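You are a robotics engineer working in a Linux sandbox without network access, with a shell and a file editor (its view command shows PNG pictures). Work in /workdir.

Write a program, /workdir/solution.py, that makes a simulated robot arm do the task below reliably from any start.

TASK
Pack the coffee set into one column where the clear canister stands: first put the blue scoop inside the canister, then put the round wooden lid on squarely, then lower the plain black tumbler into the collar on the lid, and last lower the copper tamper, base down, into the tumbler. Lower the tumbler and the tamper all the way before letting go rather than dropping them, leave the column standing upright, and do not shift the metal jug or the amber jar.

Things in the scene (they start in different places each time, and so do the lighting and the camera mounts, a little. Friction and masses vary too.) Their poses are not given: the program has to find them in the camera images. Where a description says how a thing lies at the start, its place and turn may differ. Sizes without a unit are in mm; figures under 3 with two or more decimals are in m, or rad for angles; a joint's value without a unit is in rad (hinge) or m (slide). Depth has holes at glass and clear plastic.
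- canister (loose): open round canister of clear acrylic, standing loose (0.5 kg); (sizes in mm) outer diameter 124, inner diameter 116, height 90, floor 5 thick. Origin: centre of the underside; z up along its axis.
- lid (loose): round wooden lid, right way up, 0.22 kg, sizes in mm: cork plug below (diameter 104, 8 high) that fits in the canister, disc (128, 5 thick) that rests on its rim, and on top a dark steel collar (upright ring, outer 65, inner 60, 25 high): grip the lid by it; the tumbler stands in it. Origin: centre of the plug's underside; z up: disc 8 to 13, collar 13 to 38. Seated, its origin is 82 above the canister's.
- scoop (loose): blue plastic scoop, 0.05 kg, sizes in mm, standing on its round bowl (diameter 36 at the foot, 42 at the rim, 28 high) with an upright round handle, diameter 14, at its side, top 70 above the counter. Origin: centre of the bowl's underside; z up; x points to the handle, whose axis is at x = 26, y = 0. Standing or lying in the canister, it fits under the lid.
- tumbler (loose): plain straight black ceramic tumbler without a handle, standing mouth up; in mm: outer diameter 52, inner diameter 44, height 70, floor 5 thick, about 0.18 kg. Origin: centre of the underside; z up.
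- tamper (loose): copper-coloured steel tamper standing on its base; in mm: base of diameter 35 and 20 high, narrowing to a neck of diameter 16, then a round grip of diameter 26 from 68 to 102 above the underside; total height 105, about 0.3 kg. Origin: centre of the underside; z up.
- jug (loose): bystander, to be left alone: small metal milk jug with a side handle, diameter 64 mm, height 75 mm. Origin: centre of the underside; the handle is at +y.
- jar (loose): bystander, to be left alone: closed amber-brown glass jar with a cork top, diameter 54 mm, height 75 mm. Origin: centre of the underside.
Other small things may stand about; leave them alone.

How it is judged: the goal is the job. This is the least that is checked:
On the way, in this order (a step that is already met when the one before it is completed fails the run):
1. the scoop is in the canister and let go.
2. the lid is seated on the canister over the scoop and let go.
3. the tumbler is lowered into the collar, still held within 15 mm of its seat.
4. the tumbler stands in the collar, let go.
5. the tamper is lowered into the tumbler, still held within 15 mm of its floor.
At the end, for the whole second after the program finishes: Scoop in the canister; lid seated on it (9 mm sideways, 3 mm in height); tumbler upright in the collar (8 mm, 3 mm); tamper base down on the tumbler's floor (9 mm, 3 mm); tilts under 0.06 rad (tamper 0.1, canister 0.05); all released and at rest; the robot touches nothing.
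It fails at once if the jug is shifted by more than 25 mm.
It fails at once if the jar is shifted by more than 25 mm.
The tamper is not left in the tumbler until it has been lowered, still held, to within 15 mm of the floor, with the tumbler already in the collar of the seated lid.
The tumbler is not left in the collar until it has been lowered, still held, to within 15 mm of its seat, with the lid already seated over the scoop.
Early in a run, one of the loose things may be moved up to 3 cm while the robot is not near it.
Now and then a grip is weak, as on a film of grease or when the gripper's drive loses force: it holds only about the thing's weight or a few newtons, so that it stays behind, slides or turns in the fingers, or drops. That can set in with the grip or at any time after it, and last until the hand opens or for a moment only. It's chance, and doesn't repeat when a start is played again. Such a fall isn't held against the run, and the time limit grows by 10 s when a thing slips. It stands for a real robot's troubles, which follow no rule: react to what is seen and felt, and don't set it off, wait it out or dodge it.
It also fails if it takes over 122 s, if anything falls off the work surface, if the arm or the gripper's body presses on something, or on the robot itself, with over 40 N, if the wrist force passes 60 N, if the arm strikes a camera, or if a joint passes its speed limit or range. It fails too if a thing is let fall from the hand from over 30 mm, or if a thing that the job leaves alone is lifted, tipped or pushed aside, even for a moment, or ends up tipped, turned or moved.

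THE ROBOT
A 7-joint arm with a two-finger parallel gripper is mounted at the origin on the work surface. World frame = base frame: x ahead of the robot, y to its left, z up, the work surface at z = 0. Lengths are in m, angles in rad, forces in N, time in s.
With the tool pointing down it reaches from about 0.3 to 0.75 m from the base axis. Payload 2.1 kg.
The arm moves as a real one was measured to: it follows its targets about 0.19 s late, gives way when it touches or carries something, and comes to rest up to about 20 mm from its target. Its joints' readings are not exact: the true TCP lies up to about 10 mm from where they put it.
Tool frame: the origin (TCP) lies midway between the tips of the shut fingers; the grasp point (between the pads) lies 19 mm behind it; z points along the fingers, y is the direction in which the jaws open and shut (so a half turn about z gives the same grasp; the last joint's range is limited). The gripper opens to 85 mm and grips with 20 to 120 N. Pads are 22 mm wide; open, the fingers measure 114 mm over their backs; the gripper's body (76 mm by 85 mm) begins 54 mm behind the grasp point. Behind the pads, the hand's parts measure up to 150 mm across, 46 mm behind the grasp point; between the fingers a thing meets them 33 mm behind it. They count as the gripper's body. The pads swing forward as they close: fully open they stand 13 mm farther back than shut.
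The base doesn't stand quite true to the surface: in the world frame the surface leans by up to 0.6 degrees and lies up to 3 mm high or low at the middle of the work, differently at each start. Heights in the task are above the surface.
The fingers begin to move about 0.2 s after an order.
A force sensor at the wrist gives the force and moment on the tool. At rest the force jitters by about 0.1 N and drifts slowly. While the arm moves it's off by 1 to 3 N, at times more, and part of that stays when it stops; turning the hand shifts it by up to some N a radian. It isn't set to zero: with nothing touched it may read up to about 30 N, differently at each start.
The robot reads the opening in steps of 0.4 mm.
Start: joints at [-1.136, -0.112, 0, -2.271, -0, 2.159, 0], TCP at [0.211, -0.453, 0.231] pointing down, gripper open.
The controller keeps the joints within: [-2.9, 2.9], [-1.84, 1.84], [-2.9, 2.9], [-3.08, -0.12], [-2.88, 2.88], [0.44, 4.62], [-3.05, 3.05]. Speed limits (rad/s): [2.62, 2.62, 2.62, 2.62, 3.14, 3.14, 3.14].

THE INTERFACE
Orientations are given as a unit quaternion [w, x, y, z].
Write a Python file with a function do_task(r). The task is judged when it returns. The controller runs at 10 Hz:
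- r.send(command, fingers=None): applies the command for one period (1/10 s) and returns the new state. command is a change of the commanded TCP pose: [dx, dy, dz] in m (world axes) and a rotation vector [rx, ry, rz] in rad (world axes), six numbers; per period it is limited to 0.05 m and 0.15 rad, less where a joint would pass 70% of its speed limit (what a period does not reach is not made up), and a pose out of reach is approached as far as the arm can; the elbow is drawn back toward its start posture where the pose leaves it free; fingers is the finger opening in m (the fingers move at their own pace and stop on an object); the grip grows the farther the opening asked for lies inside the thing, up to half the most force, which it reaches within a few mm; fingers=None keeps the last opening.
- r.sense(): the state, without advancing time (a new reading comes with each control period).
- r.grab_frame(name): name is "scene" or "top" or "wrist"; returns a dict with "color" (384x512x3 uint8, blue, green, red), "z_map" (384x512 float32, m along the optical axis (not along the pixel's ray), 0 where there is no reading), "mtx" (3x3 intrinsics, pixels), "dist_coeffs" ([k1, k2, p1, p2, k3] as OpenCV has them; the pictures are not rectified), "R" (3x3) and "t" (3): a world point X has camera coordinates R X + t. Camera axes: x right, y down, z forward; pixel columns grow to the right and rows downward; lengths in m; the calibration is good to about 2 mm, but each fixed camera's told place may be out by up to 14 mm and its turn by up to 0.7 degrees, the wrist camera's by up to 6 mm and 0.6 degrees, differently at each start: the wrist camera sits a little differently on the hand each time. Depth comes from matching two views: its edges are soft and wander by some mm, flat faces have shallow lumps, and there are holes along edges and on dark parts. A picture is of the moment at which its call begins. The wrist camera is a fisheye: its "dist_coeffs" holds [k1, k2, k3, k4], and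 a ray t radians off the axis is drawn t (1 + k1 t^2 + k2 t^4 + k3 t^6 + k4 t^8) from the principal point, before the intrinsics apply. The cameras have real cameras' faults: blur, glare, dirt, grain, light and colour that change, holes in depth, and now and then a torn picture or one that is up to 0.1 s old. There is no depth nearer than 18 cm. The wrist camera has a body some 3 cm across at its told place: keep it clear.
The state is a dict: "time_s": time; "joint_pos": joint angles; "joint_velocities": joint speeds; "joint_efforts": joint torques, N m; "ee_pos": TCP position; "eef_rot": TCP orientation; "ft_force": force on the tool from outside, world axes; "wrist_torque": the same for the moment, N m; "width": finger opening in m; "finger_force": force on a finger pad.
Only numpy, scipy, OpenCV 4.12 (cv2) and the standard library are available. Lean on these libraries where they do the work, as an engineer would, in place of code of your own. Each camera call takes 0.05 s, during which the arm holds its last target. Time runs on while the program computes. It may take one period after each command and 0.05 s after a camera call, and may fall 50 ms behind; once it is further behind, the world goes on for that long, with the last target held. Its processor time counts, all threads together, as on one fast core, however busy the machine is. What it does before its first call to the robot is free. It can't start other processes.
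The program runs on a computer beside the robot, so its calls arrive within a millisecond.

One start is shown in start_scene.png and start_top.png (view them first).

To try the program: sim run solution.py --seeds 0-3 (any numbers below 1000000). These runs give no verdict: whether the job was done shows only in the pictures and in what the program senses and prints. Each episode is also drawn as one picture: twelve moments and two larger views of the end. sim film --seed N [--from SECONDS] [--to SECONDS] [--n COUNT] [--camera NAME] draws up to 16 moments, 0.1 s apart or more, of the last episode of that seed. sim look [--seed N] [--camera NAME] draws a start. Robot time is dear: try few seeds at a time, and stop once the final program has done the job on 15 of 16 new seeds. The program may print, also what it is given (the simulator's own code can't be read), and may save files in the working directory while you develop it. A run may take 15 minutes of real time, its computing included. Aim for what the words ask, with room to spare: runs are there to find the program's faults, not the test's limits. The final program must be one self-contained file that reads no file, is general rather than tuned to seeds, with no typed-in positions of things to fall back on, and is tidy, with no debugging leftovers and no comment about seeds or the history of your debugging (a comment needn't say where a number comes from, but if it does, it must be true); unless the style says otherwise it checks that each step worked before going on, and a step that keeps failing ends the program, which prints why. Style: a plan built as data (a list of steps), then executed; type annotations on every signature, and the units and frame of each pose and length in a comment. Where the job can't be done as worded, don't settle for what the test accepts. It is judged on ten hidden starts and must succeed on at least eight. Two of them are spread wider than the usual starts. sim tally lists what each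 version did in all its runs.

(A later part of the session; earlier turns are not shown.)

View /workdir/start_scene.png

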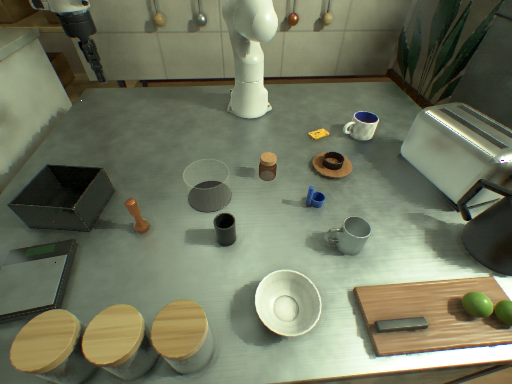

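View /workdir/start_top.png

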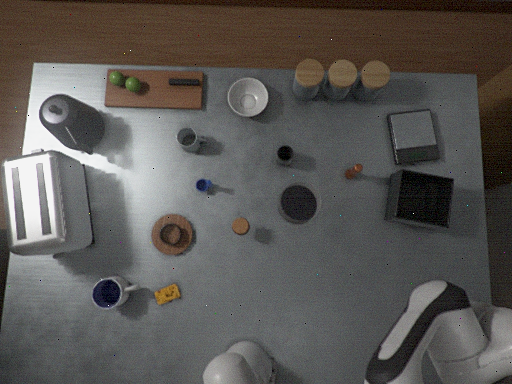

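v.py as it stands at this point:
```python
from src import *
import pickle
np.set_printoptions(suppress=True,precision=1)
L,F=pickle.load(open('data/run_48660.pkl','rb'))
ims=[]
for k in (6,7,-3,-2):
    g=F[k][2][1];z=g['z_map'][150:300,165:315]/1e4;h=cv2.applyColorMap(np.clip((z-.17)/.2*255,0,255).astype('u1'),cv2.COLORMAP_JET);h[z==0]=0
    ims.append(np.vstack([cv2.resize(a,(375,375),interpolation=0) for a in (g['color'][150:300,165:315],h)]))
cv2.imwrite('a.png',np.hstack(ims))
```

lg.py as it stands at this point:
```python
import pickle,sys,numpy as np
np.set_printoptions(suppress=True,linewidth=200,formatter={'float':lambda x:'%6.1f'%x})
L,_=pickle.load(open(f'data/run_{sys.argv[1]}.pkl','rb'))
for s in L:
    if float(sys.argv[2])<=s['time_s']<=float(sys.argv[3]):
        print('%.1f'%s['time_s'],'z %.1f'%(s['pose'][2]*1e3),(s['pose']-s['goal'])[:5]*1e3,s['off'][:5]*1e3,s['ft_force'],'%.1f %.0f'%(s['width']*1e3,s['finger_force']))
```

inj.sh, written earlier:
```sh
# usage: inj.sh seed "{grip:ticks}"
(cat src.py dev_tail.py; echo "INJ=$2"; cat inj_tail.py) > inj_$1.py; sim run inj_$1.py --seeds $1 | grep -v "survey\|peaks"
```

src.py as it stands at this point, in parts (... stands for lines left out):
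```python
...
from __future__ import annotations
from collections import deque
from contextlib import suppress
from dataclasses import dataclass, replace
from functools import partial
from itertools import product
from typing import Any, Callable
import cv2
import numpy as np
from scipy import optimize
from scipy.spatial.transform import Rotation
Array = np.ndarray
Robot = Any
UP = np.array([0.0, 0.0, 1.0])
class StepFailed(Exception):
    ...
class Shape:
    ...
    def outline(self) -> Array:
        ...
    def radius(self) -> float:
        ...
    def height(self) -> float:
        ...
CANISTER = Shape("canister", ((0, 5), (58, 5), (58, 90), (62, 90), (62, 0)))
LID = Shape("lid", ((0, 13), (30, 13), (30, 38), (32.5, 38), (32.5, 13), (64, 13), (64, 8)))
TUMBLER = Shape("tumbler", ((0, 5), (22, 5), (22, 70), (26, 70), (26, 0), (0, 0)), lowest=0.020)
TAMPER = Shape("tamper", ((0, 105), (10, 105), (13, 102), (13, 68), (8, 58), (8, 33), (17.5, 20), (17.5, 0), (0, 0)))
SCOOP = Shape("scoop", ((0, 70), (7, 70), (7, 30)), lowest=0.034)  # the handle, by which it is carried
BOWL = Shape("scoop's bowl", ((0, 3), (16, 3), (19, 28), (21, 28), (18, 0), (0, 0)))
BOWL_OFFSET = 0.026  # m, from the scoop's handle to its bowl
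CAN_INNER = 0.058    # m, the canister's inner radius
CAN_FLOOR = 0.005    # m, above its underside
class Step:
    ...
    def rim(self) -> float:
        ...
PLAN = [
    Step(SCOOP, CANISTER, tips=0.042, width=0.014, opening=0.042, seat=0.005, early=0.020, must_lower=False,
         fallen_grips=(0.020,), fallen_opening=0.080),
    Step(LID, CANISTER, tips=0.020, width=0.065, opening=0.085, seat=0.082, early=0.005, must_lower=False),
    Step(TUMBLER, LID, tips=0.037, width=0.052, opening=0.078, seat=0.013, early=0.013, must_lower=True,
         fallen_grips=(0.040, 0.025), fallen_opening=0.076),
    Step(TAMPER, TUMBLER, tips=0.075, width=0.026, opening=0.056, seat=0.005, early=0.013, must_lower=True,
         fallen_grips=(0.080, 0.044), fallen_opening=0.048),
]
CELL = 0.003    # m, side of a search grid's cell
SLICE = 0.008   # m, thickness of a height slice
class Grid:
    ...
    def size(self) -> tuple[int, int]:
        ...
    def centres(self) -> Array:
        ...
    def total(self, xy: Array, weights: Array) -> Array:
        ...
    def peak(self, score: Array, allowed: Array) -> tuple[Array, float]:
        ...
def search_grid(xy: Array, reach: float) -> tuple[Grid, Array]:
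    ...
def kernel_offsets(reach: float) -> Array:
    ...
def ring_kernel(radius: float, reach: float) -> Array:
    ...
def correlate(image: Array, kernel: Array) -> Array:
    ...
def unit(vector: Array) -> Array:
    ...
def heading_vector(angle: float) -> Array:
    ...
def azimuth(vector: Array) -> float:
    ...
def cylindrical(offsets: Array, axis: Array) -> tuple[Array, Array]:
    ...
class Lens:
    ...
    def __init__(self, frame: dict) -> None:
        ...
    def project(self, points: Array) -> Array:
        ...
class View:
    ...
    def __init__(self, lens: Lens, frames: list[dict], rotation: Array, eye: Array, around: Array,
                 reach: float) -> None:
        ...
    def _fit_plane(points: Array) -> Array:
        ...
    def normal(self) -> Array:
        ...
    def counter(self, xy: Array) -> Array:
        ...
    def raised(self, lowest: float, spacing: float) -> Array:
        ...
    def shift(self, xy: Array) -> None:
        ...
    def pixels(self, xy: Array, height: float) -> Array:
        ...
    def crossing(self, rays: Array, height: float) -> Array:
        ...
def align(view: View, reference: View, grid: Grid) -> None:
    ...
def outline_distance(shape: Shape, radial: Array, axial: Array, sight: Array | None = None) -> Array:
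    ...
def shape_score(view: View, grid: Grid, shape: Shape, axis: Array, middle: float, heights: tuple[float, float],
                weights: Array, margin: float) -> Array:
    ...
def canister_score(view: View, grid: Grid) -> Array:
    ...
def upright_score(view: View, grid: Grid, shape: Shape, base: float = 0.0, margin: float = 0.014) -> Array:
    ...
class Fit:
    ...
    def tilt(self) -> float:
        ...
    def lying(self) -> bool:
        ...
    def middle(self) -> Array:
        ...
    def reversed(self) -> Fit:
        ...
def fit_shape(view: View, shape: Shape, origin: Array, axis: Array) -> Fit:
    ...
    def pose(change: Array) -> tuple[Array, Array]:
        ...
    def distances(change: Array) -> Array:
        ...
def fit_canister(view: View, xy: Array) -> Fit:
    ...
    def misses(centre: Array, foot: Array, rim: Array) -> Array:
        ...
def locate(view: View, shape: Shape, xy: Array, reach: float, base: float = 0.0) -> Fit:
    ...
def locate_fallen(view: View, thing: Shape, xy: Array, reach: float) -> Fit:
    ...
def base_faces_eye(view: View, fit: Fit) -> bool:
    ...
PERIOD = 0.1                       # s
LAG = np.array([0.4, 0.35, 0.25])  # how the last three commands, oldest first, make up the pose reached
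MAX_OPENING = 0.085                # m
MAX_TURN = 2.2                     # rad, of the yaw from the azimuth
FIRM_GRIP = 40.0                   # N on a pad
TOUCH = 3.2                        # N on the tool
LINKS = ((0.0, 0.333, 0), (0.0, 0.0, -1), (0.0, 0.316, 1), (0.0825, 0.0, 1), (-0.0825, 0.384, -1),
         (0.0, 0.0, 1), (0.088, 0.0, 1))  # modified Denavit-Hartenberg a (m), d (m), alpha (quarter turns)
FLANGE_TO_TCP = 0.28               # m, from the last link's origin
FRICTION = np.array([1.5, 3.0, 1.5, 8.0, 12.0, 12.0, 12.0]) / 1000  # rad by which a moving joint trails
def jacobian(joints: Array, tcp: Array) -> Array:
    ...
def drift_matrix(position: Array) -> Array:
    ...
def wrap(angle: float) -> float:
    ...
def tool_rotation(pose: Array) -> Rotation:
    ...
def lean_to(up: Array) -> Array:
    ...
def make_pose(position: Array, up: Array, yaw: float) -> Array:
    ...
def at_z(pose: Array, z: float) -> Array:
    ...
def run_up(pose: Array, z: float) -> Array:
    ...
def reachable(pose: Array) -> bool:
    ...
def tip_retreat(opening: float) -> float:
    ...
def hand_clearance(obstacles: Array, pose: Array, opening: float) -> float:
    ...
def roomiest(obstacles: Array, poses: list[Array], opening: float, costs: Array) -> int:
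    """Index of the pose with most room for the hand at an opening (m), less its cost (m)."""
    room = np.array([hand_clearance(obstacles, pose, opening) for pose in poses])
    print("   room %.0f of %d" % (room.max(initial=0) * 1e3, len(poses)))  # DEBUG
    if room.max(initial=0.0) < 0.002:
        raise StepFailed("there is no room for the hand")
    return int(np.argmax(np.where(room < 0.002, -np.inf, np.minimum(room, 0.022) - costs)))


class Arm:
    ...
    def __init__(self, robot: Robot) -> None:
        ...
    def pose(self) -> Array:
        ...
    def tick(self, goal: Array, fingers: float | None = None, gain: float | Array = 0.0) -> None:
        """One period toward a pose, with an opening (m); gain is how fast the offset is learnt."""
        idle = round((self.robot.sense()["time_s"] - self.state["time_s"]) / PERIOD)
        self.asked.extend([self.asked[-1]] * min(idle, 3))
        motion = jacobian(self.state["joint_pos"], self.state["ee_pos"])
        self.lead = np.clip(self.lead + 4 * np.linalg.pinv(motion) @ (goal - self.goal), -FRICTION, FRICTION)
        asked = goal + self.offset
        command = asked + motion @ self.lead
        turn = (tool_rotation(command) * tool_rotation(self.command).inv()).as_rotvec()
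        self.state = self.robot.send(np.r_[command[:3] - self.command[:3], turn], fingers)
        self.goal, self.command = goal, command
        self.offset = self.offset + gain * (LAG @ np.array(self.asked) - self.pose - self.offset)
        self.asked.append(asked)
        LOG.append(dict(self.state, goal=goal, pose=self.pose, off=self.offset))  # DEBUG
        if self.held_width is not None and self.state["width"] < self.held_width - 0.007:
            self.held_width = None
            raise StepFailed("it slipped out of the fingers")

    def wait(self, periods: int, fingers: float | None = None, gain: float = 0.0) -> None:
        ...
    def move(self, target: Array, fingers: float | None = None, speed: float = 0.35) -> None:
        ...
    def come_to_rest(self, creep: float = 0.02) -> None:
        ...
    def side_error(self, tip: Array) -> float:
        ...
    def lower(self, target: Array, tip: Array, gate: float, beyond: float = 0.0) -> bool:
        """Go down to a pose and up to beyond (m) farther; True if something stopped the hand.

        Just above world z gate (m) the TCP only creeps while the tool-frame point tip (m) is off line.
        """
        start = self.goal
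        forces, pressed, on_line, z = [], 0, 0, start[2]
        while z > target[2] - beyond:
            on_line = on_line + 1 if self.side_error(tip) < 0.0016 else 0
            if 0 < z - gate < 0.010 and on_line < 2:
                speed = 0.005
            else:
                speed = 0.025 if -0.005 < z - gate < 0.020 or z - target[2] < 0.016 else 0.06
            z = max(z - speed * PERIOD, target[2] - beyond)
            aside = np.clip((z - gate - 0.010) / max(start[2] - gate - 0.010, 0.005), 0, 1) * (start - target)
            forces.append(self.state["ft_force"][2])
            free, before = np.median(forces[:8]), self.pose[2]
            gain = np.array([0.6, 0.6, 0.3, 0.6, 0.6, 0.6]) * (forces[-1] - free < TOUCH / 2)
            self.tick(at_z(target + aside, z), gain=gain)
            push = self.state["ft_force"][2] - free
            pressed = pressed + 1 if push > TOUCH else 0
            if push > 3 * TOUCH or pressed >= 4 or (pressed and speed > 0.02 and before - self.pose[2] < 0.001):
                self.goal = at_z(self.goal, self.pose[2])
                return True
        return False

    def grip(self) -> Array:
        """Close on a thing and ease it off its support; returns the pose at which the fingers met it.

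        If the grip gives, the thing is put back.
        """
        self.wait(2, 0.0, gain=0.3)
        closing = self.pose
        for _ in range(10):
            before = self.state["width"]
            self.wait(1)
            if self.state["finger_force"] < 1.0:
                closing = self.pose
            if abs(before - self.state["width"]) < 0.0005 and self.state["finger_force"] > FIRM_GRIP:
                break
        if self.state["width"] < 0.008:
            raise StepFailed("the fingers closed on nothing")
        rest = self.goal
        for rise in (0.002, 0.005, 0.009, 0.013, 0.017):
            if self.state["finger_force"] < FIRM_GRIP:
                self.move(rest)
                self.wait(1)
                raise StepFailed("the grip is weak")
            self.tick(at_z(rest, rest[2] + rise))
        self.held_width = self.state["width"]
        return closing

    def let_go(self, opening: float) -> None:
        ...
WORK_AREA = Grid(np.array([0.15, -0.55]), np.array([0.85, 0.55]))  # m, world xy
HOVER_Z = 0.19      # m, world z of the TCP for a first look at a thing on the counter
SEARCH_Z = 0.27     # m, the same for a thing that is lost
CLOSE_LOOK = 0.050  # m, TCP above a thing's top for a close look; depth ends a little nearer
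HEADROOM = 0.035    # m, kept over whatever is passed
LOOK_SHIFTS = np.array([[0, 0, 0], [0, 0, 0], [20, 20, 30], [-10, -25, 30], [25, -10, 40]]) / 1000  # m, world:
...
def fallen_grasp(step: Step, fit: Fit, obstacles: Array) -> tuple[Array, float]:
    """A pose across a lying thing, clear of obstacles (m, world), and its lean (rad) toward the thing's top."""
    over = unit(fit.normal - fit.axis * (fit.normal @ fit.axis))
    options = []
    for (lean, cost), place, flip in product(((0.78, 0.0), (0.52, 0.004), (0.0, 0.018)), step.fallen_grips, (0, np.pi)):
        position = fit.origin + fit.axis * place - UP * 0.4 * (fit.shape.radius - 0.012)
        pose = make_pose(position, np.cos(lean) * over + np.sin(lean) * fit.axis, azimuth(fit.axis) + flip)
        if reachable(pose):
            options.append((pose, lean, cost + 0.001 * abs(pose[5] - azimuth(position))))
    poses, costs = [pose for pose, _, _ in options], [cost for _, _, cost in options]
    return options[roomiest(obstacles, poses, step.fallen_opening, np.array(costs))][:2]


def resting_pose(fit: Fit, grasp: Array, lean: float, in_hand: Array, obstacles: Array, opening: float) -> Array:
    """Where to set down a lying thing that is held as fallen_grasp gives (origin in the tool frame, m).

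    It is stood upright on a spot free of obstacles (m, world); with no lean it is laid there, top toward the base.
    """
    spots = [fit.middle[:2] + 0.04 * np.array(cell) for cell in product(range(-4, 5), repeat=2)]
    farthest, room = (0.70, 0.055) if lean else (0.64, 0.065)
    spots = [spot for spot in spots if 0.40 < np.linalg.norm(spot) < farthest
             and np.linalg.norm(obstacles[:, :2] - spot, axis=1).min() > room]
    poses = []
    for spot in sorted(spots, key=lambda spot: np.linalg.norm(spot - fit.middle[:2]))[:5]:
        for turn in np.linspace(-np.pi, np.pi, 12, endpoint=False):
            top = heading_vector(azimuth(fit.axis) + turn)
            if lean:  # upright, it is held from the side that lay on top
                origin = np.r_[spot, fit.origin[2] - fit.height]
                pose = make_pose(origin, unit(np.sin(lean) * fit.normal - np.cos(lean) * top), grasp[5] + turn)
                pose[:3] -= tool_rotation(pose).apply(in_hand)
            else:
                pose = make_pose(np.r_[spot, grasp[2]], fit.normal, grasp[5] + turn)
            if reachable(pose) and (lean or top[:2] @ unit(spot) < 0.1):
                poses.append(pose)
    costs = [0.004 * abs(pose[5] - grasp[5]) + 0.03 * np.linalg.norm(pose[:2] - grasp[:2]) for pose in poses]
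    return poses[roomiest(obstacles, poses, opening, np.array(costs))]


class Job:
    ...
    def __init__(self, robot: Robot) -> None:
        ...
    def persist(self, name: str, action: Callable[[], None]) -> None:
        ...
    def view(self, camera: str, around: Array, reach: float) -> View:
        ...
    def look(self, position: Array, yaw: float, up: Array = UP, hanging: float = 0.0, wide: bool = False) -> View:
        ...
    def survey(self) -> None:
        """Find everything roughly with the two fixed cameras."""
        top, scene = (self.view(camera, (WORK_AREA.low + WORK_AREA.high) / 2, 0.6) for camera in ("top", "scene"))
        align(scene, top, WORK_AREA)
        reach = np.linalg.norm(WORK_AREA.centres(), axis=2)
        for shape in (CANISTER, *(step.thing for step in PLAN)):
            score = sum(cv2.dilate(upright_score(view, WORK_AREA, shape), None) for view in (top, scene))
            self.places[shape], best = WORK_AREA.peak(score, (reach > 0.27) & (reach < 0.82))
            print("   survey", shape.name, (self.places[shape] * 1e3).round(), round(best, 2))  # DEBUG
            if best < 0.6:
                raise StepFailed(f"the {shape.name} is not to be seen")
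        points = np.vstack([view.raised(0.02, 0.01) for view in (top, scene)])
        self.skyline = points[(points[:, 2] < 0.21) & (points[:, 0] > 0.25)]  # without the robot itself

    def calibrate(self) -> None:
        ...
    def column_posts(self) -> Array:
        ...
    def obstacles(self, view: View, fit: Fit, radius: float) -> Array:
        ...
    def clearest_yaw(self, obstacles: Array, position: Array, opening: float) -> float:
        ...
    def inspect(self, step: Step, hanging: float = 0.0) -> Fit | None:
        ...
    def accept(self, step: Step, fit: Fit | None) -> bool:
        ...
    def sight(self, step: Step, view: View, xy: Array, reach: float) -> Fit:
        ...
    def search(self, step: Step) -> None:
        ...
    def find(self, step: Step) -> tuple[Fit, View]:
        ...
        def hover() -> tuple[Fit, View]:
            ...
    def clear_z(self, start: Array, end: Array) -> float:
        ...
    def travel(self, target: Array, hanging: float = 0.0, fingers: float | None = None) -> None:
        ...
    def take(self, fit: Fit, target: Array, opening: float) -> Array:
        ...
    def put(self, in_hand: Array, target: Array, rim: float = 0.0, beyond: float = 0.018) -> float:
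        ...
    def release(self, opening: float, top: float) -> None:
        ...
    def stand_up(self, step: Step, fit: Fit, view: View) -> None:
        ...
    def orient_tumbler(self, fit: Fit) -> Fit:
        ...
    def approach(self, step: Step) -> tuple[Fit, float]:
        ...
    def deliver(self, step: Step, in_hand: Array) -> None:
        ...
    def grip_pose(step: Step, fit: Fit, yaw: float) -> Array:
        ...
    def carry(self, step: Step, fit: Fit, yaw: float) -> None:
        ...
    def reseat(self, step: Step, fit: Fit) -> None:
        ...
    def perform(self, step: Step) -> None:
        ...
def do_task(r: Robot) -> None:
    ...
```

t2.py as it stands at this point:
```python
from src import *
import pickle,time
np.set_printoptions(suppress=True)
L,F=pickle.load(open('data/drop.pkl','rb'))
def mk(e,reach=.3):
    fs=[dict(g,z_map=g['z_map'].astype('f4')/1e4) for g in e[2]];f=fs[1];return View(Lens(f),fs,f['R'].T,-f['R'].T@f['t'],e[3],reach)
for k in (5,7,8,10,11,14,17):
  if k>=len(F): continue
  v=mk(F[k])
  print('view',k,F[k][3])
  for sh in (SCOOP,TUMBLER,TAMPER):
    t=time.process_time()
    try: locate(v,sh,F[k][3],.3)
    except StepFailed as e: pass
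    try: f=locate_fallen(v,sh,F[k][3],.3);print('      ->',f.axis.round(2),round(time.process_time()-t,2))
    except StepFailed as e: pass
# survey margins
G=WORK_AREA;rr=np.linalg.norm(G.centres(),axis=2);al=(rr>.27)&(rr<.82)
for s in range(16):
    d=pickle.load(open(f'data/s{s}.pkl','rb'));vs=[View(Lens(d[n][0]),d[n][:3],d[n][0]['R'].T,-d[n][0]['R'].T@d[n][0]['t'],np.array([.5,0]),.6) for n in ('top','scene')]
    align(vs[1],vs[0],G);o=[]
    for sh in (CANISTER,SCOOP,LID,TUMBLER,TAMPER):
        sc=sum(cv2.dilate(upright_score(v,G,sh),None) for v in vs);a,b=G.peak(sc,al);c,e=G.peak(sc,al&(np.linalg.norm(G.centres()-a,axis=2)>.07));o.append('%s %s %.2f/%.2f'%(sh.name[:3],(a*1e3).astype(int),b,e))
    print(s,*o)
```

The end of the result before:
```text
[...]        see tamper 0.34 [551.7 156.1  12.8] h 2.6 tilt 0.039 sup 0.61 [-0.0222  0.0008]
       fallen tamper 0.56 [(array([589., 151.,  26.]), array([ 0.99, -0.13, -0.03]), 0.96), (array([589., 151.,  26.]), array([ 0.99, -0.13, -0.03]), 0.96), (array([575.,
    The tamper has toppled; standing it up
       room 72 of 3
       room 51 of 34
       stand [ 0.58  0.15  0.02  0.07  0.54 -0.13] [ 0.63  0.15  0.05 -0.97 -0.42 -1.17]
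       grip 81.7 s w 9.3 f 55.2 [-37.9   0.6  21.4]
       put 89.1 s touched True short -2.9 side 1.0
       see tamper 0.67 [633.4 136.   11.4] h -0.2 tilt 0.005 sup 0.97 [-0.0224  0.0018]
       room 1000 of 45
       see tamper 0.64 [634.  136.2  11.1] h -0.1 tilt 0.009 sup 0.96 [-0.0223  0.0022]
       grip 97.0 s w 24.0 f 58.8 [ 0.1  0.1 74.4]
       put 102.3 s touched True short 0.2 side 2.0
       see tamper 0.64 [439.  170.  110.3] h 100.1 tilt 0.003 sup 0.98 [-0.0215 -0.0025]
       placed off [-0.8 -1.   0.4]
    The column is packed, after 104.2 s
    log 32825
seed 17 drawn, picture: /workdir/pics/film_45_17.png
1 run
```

```bash
cd /workdir; python3 - <<'E'
s=open('src.py').read()
def rep(a,b):
    global s
    assert s.count(a)==1,(s.count(a),a)
    s=s.replace(a,b)
rep('''    for (lean, cost), place, flip in product(((0.78, 0.0), (0.52, 0.004), (0.0, 0.018)), step.fallen_grips, (0, np.pi)):
''','''    leans = {0.78: 0.0, 0.52: 0.004, 0.0: 0.018, -0.4: 0.020}  # rad: the room (m) that it must gain to be chosen
    for (lean, cost), place, flip in product(leans.items(), step.fallen_grips, (0, np.pi)):
''')
rep('''    It is stood upright on a spot free of obstacles (m, world); with no lean it is laid there, top toward the base.
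    """
''','''    It is stood upright on a spot free of obstacles (m, world).  If the hand does not lean toward its top,
    it is laid there instead, its top not pointing away from the base.
    """
    stands = lean > 0
''')
rep("(0.70, 0.055) if lean else","(0.70, 0.055) if stands else")
rep("            if lean:  #","            if stands:  #")
rep("pose = make_pose(np.r_[spot, grasp[2]], fit.normal, grasp[5] + turn)","pose = make_pose(np.r_[spot, grasp[2]], np.cos(lean) * UP + np.sin(lean) * top, grasp[5] + turn)")
rep("(lean or top","(stands or top")
rep('self.state["width"] < 0.008','self.state["width"] < 0.005')
rep("self.state[\"width\"] < self.held_width - 0.007","self.state[\"width\"] < max(self.held_width - 0.007, 0.003)")
rep("(points[:, 0] > 0.25)]  # without the robot itself","(np.linalg.norm(points[:, :2], axis=1) > 0.2)]  # not the robot")
rep('''raise StepFailed("there is no room for the hand")''','''raise StepFailed("there is no pose within reach that leaves room for the hand")''')
open('src.py','w').write(s)
E
cat > v.py <<'E'
from src import *
import pickle
ims=[]
for s in range(16):
    d=pickle.load(open(f'data/s{s}.pkl','rb'));vs=[View(Lens(d[n][0]),d[n][:3],d[n][0]['R'].T,-d[n][0]['R'].T@d[n][0]['t'],np.array([.5,0]),.6) for n in ('top','scene')]
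    align(vs[1],vs[0],WORK_AREA);P=np.vstack([v.raised(.02,.01) for v in vs]);P=P[(P[:,2]<.21)&(np.linalg.norm(P[:,:2],axis=1)>.2)];P=P[np.argsort(P[:,2])]
    im=np.zeros((360,400,3),'u1');c=cv2.applyColorMap((P[:,2]/.21*255).astype('u1')[:,None],cv2.COLORMAP_JET)[:,0]
    for p,k in zip(P,c): cv2.circle(im,(int((.6-p[1])*333),int((1-p[0])*333)),1,k.tolist(),-1)
    ims.append(im)
cv2.imwrite('a.png',np.vstack([np.hstack(ims[i:i+4]) for i in range(0,16,4)]))
E
python3 v.py; python3 lg.py 32825 52.6 54;echo; python3 lg.py 32825 56.5 59.4
```

View /workdir/a.png

```text
52.7 z 49.6 [  -0.1   -0.2    6.9   -1.4    0.0] [   4.8    2.1    4.3  -15.2   -8.3] [   9.4    0.7   -3.0] 78.0 0
52.8 z 46.9 [  -0.2   -0.1    5.3   -1.4    0.1] [   4.8    2.2    4.1  -14.8   -8.3] [   9.1    1.5   -2.9] 78.0 0
52.9 z 44.3 [  -0.2   -0.1    2.8   -1.2    0.2] [   4.9    2.2    4.0  -14.7   -8.4] [   8.8    1.2   -3.0] 78.0 0
53.0 z 42.5 [  -0.3   -0.2    1.0   -1.0    0.5] [   5.0    2.2    3.9  -14.5   -8.5] [  10.1    0.8   -2.9] 78.0 0
53.1 z 41.9 [  -0.4   -0.3    0.4   -0.8    0.4] [   5.0    2.2    3.9  -14.5   -8.5] [   9.3    1.2   -2.9] 65.2 0
53.2 z 42.1 [  -0.2   -0.4    0.6   -1.0   -0.2] [   5.0    2.2    3.9  -14.5   -8.5] [   7.3    3.6    5.7] 51.2 62
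53.3 z 42.3 [   0.0   -0.4    0.8   -1.0   -1.2] [   5.0    2.2    3.9  -14.5   -8.5] [   7.1    1.6    6.4] 50.8 64
53.4 z 42.3 [   0.1   -0.4   -1.2   -0.9   -1.4] [   5.0    2.2    3.9  -14.5   -8.5] [   9.0    1.2   -1.2] 50.8 63
53.5 z 42.4 [   0.1   -0.4   -4.2   -1.0   -1.3] [   5.0    2.2    3.9  -14.5   -8.5] [   9.2    1.2   -1.2] 50.8 63
53.6 z 42.4 [   0.1   -0.4   -8.1   -1.2   -1.3] [   5.0    2.2    3.9  -14.5   -8.5] [   9.5    1.3   -2.7] 50.8 63
53.7 z 42.5 [   0.2   -0.4  -12.0   -1.9   -1.3] [   5.0    2.2    3.9  -14.5   -8.5] [   9.5    1.5   -4.2] 50.8 63
53.8 z 42.7 [   0.1   -0.6  -15.8   -3.1   -0.8] [   5.0    2.2    3.9  -14.5   -8.5] [   9.1    1.5   -5.2] 50.8 63
53.9 z 44.1 [  -0.1   -0.7  -20.0   -4.0    0.1] [   5.0    2.2    3.9  -14.5   -8.5] [   9.2    1.7   -5.4] 50.8 63
54.0 z 47.5 [  -0.2   -0.7  -31.3   -4.6    0.7] [   5.0    2.2    3.9  -14.5   -8.5] [   9.0    1.4   -5.8] 50.8 63

56.6 z 192.5 [   6.0   -0.6    6.3  -16.7    6.5] [   2.2    3.2    7.6    7.0  -17.4] [   8.8    1.5   -4.8] 49.8 64
56.7 z 188.0 [   5.9   -0.7    7.8  -14.4    5.2] [   2.0    3.7    8.7   10.7  -18.6] [   9.2    0.1   -5.1] 49.8 64
56.8 z 182.3 [   3.7   -1.1    4.5  -13.3    4.3] [   2.2    4.1    9.6   14.1  -19.7] [   8.6    1.2   -5.9] 49.8 64
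56.9 z 177.4 [   1.7   -1.2    2.1  -12.4    4.2] [   2.6    4.6   10.4   17.2  -20.9] [   9.1    1.5   -5.4] 49.8 64
57.0 z 174.4 [   0.7   -1.1    1.6  -10.8    3.2] [   2.8    5.0   10.9   19.4  -21.3] [   9.2    1.5   -5.6] 49.8 64
57.1 z 172.7 [   0.2   -1.1    0.5   -9.1    1.1] [   2.8    5.3   11.3   21.3  -20.9] [   9.3    1.3   -5.8] 49.8 64
57.2 z 171.9 [   0.1   -1.2    2.1   -7.6   -0.5] [   2.7    5.6   11.5   23.0  -20.4] [   9.1    0.8   -5.1] 49.8 64
57.3 z 171.4 [   0.2   -1.3    4.1   -6.1   -2.1] [   2.5    6.0   11.4   24.3  -19.5] [   9.3    0.7   -5.0] 49.8 64
57.4 z 170.6 [   0.2   -1.5    5.8   -4.8   -3.6] [   2.5    6.5   11.2   25.2  -18.2] [  10.0    1.0   -4.7] 49.8 64
57.5 z 169.3 [  -0.3   -1.9    5.0   -3.7   -4.5] [   2.8    7.1   10.8   25.9  -16.8] [   9.4    1.1   -5.2] 49.8 64
57.6 z 168.1 [  -1.0   -2.2    4.3   -3.0   -4.4] [   3.3    7.7   10.3   26.6  -15.9] [   9.7    0.9   -5.1] 49.8 64
57.7 z 167.4 [  -1.5   -2.2    4.1   -2.5   -4.0] [   3.8    8.2    9.6   27.1  -15.0] [   9.6    1.1   -5.1] 49.8 64
57.8 z 167.2 [  -1.7   -1.8    6.4   -1.7   -4.3] [   4.2    8.6    9.0   27.4  -13.7] [   9.2    1.4   -5.3] 49.8 64
57.9 z 166.7 [  -1.7   -1.5    8.4   -0.6   -5.3] [   4.6    8.9    8.2   27.2  -11.9] [   9.3    1.1   -5.0] 49.8 64
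58.0 z 165.0 [  -1.5   -1.2   12.7    0.5   -5.6] [   5.0    9.1    7.5   26.7  -10.4] [   9.2    0.9   -4.9] 49.8 64
58.1 z 161.5 [  -1.2   -0.9   11.7    1.9   -5.4] [   5.2    9.3    6.9   25.9   -9.2] [   9.1    1.4   -4.8] 49.8 64
58.2 z 156.5 [  -1.2   -0.7    9.3    2.7   -2.9] [   5.6    9.4    6.6   25.0   -9.3] [   9.1    1.6   -5.4] 49.8 64
58.3 z 151.9 [  -1.1   -0.5    7.1    3.3    0.2] [   5.8    9.5    6.4   24.0  -10.3] [   9.1    0.8   -5.2] 49.8 64
58.4 z 148.1 [  -0.7   -0.2    5.8    4.1    2.2] [   5.9    9.4    6.5   22.8  -11.3] [   9.3    1.5   -5.8] 49.8 64
58.5 z 145.1 [  -0.2    0.3    5.3    5.0    2.9] [   5.8    9.2    6.5   21.2  -12.0] [   9.4    0.3   -5.8] 49.8 64
58.6 z 142.6 [   0.1    0.7    5.3    5.9    2.9] [   5.7    9.0    6.5   19.4  -12.6] [   9.4    1.1   -5.9] 49.8 64
58.7 z 140.3 [   0.2    0.9    5.5    6.6    2.8] [   5.6    8.7    6.5   17.5  -13.3] [   9.6    0.7   -5.4] 49.8 64
58.8 z 140.0 [   0.9    1.4    7.7    8.0    0.2] [   5.2    8.2    5.8   15.0  -12.6] [   9.1    1.7   -2.9] 49.8 64
58.9 z 140.0 [   1.2    1.5   10.2    8.7   -1.4] [   5.2    8.2    5.8   15.0  -12.6] [   8.6    1.0    0.4] 49.8 64
59.0 z 139.9 [   1.4    1.6   -0.0    9.4   -2.5] [   5.2    8.2    5.8   15.0  -12.6] [   8.3    0.8    1.4] 49.8 65
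59.1 z 140.0 [   1.4    1.6    0.0    9.6   -2.6] [   5.2    8.2    5.8   15.0  -12.6] [   8.7    1.1   -0.9] 49.8 65
59.2 z 140.0 [   1.4    1.7    0.0    9.8   -2.5] [   5.2    8.2    5.8   15.0  -12.6] [   9.2    1.0   -3.3] 62.6 0
59.3 z 140.0 [   1.3    1.8    0.0   10.0   -2.4] [   5.2    8.2    5.8   15.0  -12.6] [   9.6    1.5   -2.4] 76.6 0
59.4 z 140.0 [   1.3    1.9    0.0   10.2   -2.3] [   5.2    8.2    5.8   15.0  -12.6] [   9.6    1.4   -3.0] 78.0 0
```

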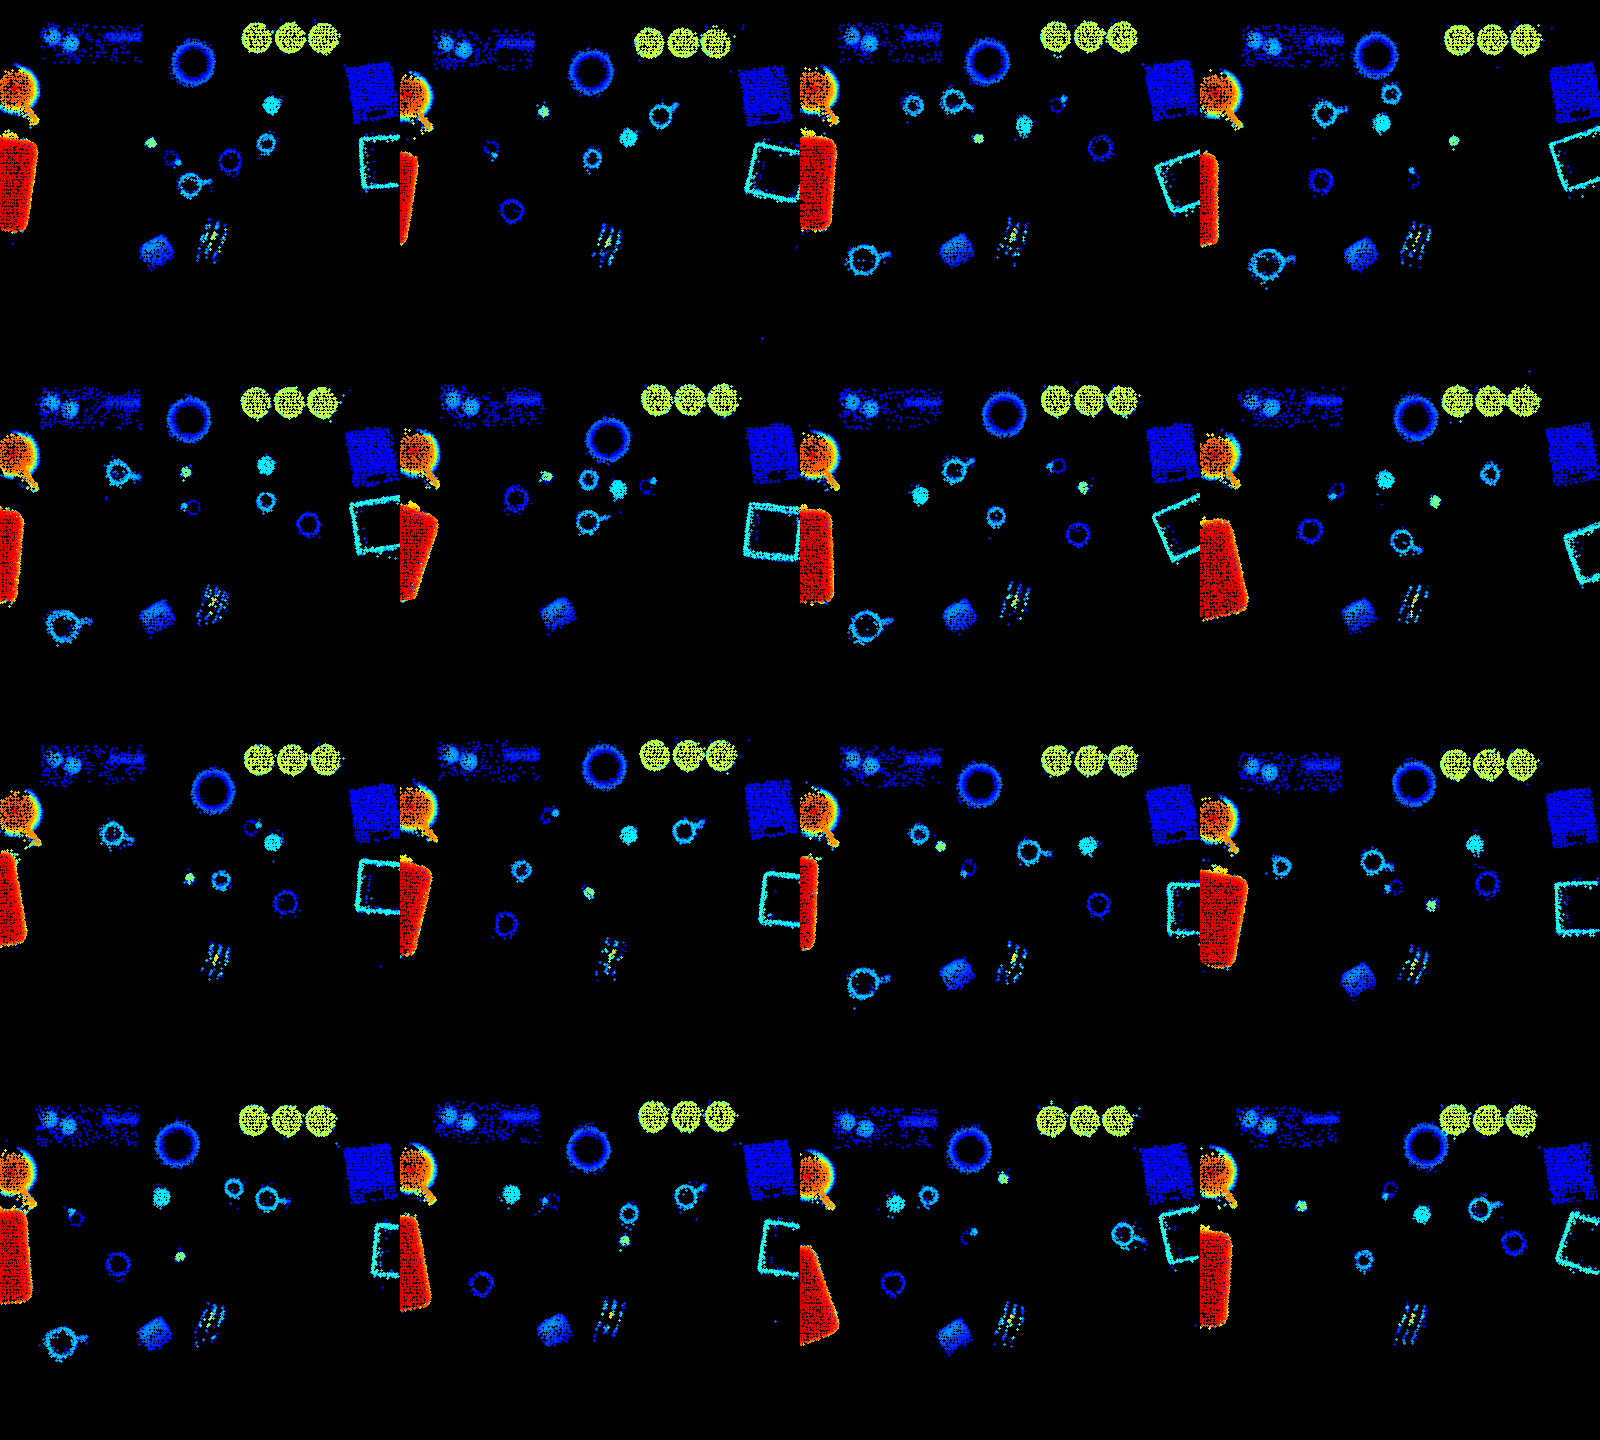

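```bash
cd /workdir; sed -i 's/0.025 if -0.005 < z - gate < 0.020/0.025 if -0.012 < z - gate < 0.020/' src.py
rm -f data/run_*; (bash inj.sh 16 "{1:12}" > o1.txt & bash inj.sh 10 "{4:53}" > o2.txt & bash inj.sh 8 "{3:16}" > o3.txt & wait); cat o1.txt o2.txt o3.txt | grep -v "see lid 0.[789].* h -0\|room\|area" | cut -c1-150
```

```text
seed 16: ran (33.5 s, 2.05 s of it while the program computed)
  printed:
       calib [-1.9 -4.7 -2.  -1.  -7.9 30. ] 0.16
       see scoop 0.89 [ 719.7 -186.6   12. ] h -0.2 tilt 0.013 sup 0.94 [-0.0101  0.0245]
       see scoop 0.85 [ 719.9 -186.7   12.2] h -0.1 tilt 0.008 sup 0.98 [-0.0114  0.0237]
       grip 21.1 s w 11.8 f 58.4 [ 0.6 -0.2 41.8]
       INJECT 21.6333
    22.4 s, scoop to canister: it slipped out of the fingers
       see scoop 0.39 [ 755.  -192.2   18.2] h 5.7 tilt 0.569 sup 0.29 [-0.0109  0.0243]
       fallen scoop 1.09 [(array([ 772., -208.,   32.]), array([ 0.67, -0.74,  0.12]), 0.77), (array([ 772., -208.,   32.]), array([ 0.67, -0.74,  0.1
    The scoop has toppled; standing it up
       see scoop 0.33 [ 774.1 -208.9   13. ] h -0.0 tilt 0.000 sup 0.19 [-0.0114  0.026 ]
       fallen scoop 0.91 [(array([ 772., -208.,   32.]), array([ 0.66, -0.74,  0.11]), 0.78), (array([ 772., -208.,   32.]), array([ 0.66, -0.74,  0.1
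    The scoop has toppled; standing it up
       see scoop 0.38 [ 771.  -211.4   12.2] h 0.0 tilt 0.000 sup 0.20 [-0.0094  0.027 ]
       fallen scoop 0.90 [(array([ 772., -209.,   32.]), array([ 0.65, -0.75,  0.1 ]), 0.74), (array([ 772., -209.,   32.]), array([ 0.65, -0.75,  0.1
    The scoop has toppled; standing it up
       see scoop 0.33 [ 735.9 -176.4   34. ] h 22.7 tilt 1.361 sup 0.75 [-0.0105  0.0263]
       fallen scoop 0.88 [(array([ 772., -208.,   32.]), array([ 0.68, -0.72,  0.11]), 0.74), (array([ 772., -208.,   32.]), array([ 0.68, -0.73,  0.1
    The scoop has toppled; standing it up
    Stopped: scoop to canister failed 5 times
    log 12395
seed 16 drawn, picture: /workdir/pics/film_49_16.png
1 run
seed 10: ran (91.15 s, 1.1 s of it while the program computed)
  printed:
       calib [  5.9  -1.2  -2.6  -3.8 -14.9  23.1] 0.12
       see scoop 0.92 [545.9 103.2   3.9] h -0.1 tilt 0.012 sup 0.96 [-0.0125  0.0048]
       see scoop 0.86 [547.  102.1   3.4] h -0.5 tilt 0.014 sup 0.98 [-0.0127  0.0024]
       grip 19.6 s w 12.2 f 58.4 [ 0.4 -0.3 41.9]
       see canister 0.43 [485.9 257.9   4.9] h 0.0 tilt 0.000 sup 0.75 [-0.016  -0.0015]
       put 27.9 s touched True short -0.8 side 1.1
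       see canister 0.44 [485.9 258.4   4.9] h 0.0 tilt 0.000 sup 0.77 [-0.0149 -0.0023]
       grip 39.1 s w 63.4 f 66.5 [-1.  -0.4 15.4]
       put 44.2 s touched True short 0.5 side 0.9
       see lid 0.79 [484.1 257.8  86.7] h 81.8 tilt 0.001 sup 0.99 [-0.0141 -0.0014]
       placed off [-0.7 -0.5 -0.3]
       see tumbler 0.73 [666.1 236.    4.4] h -0.6 tilt 0.003 sup 0.97 [-0.0153  0.0045]
       see tumbler 0.71 [666.3 236.    4.1] h -0.5 tilt 0.002 sup 0.97 [-0.0157  0.0042]
       grip 53.1 s w 51.2 f 62.5 [ 0.2 -0.3 33.6]
       put 57.5 s touched True short 0.1 side 1.7
       see tumbler 0.66 [484.9 258.   99.6] h 94.5 tilt 0.006 sup 0.97 [-0.0142 -0.0009]
       placed off [ 1.   0.2 -0.1]
       see tamper 0.68 [615.1 183.2   3.9] h -0.4 tilt 0.003 sup 0.97 [-0.0139  0.0051]
       see tamper 0.67 [615.6 183.4   3.9] h -0.4 tilt 0.006 sup 0.98 [-0.014   0.0046]
       grip 65.0 s w 24.3 f 59.5 [ 0.1  0.  74.4]
       INJECT 69.575
       put 70.3 s touched True short 27.1 side 5.9
       put 73.5 s touched True short 27.6 side 10.1
    74.5 s, tamper to tumbler: it stopped short of its seat in the tumbler
       miss tamper 0.00
       see tumbler 0.62 [484.8 258.6  99.5] h 94.4 tilt 0.008 sup 0.96 [-0.0145 -0.0003]
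       see tamper 0.70 [618.7 189.3   4.1] h -0.4 tilt 0.004 sup 0.97 [-0.0141  0.0047]
       see tamper 0.66 [619.  189.5   4. ] h -0.4 tilt 0.006 sup 0.98 [-0.0142  0.0043]
       grip 82.3 s w 24.3 f 59.4 [ 0.1 -0.3 74.6]
       put 88.0 s touched True short 0.3 side 1.2
       see tamper 0.66 [485.5 259.  104.9] h 99.8 tilt 0.005 sup 0.98 [-0.0142 -0.0004]
       placed off [0.8 0.3 0.3]
    The column is packed, after 89.8 s
    log 373295
seed 10 drawn, picture: /workdir/pics/film_47_10.png
1 run
seed 8: ran (113.39 s, 2.34 s of it while the program computed)
  printed:
       calib [ -4.4  -3.   -0.3  -1.9 -12.2  25.7] 0.13
       see scoop 0.98 [ 706.5 -173.2    5.8] h -0.2 tilt 0.015 sup 0.97 [-0.0097  0.0204]
       see scoop 0.88 [ 706.6 -173.3    5.9] h -0.1 tilt 0.017 sup 0.98 [-0.0107  0.02  ]
       grip 16.7 s w 12.2 f 58.4 [ 0.5 -0.2 42.1]
       see canister 0.43 [359.1 276.    5. ] h 0.0 tilt 0.000 sup 0.79 [-0.0167 -0.0005]
       put 25.6 s touched True short -0.2 side 1.6
       see canister 0.42 [359.7 277.1   5.3] h 0.0 tilt 0.000 sup 0.78 [-0.0162 -0.0023]
       grip 37.1 s w 62.3 f 67.4 [-2.4 -0.2 14.6]
       put 41.5 s touched True short 0.6 side 1.0
       see lid 0.78 [359.4 277.9  87.3] h 82.0 tilt 0.000 sup 0.99 [-0.0157 -0.0014]
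       placed off [ 1.   0.9 -0. ]
       see tumbler 0.72 [524.3 -62.1   4.9] h -0.6 tilt 0.002 sup 0.97 [-0.0118  0.0137]
       see tumbler 0.72 [524.1 -62.6   5. ] h -0.3 tilt 0.001 sup 0.98 [-0.0124  0.0126]
       grip 53.8 s w 50.1 f 62.3 [ 0.1  0.  33.3]
       INJECT 54.5583
    55.4 s, tumbler to lid: it slipped out of the fingers
       miss tumbler 0.00
       see lid 0.83 [359.2 277.6  87.3] h 81.9 tilt 0.001 sup 0.99 [-0.0162 -0.0003]
       miss tumbler 0.17
       fallen tumbler 0.30 [(array([572., -43.,  32.]), array([-0.99, -0.17,  0.01]), 0.84), (array([572., -43.,  32.]), array([-0.98, -0.17,  0.01]),
    The tumbler has toppled; standing it up
       fallen tumbler 0.12 []
    61.8 s, tumbler to lid: the tumbler is neither standing nor lying where it was expected
       miss tumbler 0.16
       fallen tumbler 0.95 [(array([635., -32.,  31.]), array([ 0.99,  0.17, -0.  ]), 0.97), (array([635., -32.,  31.]), array([ 0.99,  0.17, -0.  ]),
    The tumbler has toppled; standing it up
       fallen tumbler 0.94 [(array([635., -32.,  31.]), array([ 0.99,  0.17, -0.  ]), 0.98), (array([635., -32.,  31.]), array([ 0.99,  0.17, -0.  ]),
       end 1.003920791397695
       stand [ 0.63 -0.03  0.03 -0.1   0.51  0.17] [ 0.64 -0.07  0.03  0.16 -1.04  0.17]
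       grip 68.9 s w 49.4 f 62.1 [-23.9   0.2   8.4]
       put 76.0 s touched True short -2.9 side 1.8
       see tumbler 0.61 [648.  -72.9   5.7] h -0.4 tilt 0.007 sup 0.95 [-0.0124  0.0162]
       see tumbler 0.65 [647.8 -73.5   5.6] h -0.3 tilt 0.001 sup 0.98 [-0.0129  0.0155]
       grip 87.4 s w 49.8 f 63.0 [ 0.3  0.1 33.9]
       put 93.5 s touched True short -0.1 side 0.9
       see tumbler 0.54 [359.2 278.6  99.8] h 94.7 tilt 0.001 sup 0.97 [-0.0166 -0.0005]
       placed off [ 0.2  1.  -0.5]
       see tamper 0.78 [531.   35.3   5.5] h -0.2 tilt 0.003 sup 0.97 [-0.0146  0.0088]
       see tamper 0.71 [531.3  35.5   5.5] h -0.1 tilt 0.008 sup 0.98 [-0.0148  0.008 ]
       grip 103.8 s w 24.0 f 58.9 [ 0.1  0.9 74.7]
       put 110.3 s touched True short 1.1 side 1.9
       see tamper 0.64 [361.7 276.  105.5] h 100.1 tilt 0.014 sup 0.98 [-0.0167 -0.0001]
       placed off [ 2.6 -2.6  0.7]
    The column is packed, after 112.0 s
    log 475905
seed 8 drawn, picture: /workdir/pics/film_48_8.png
1 run
```

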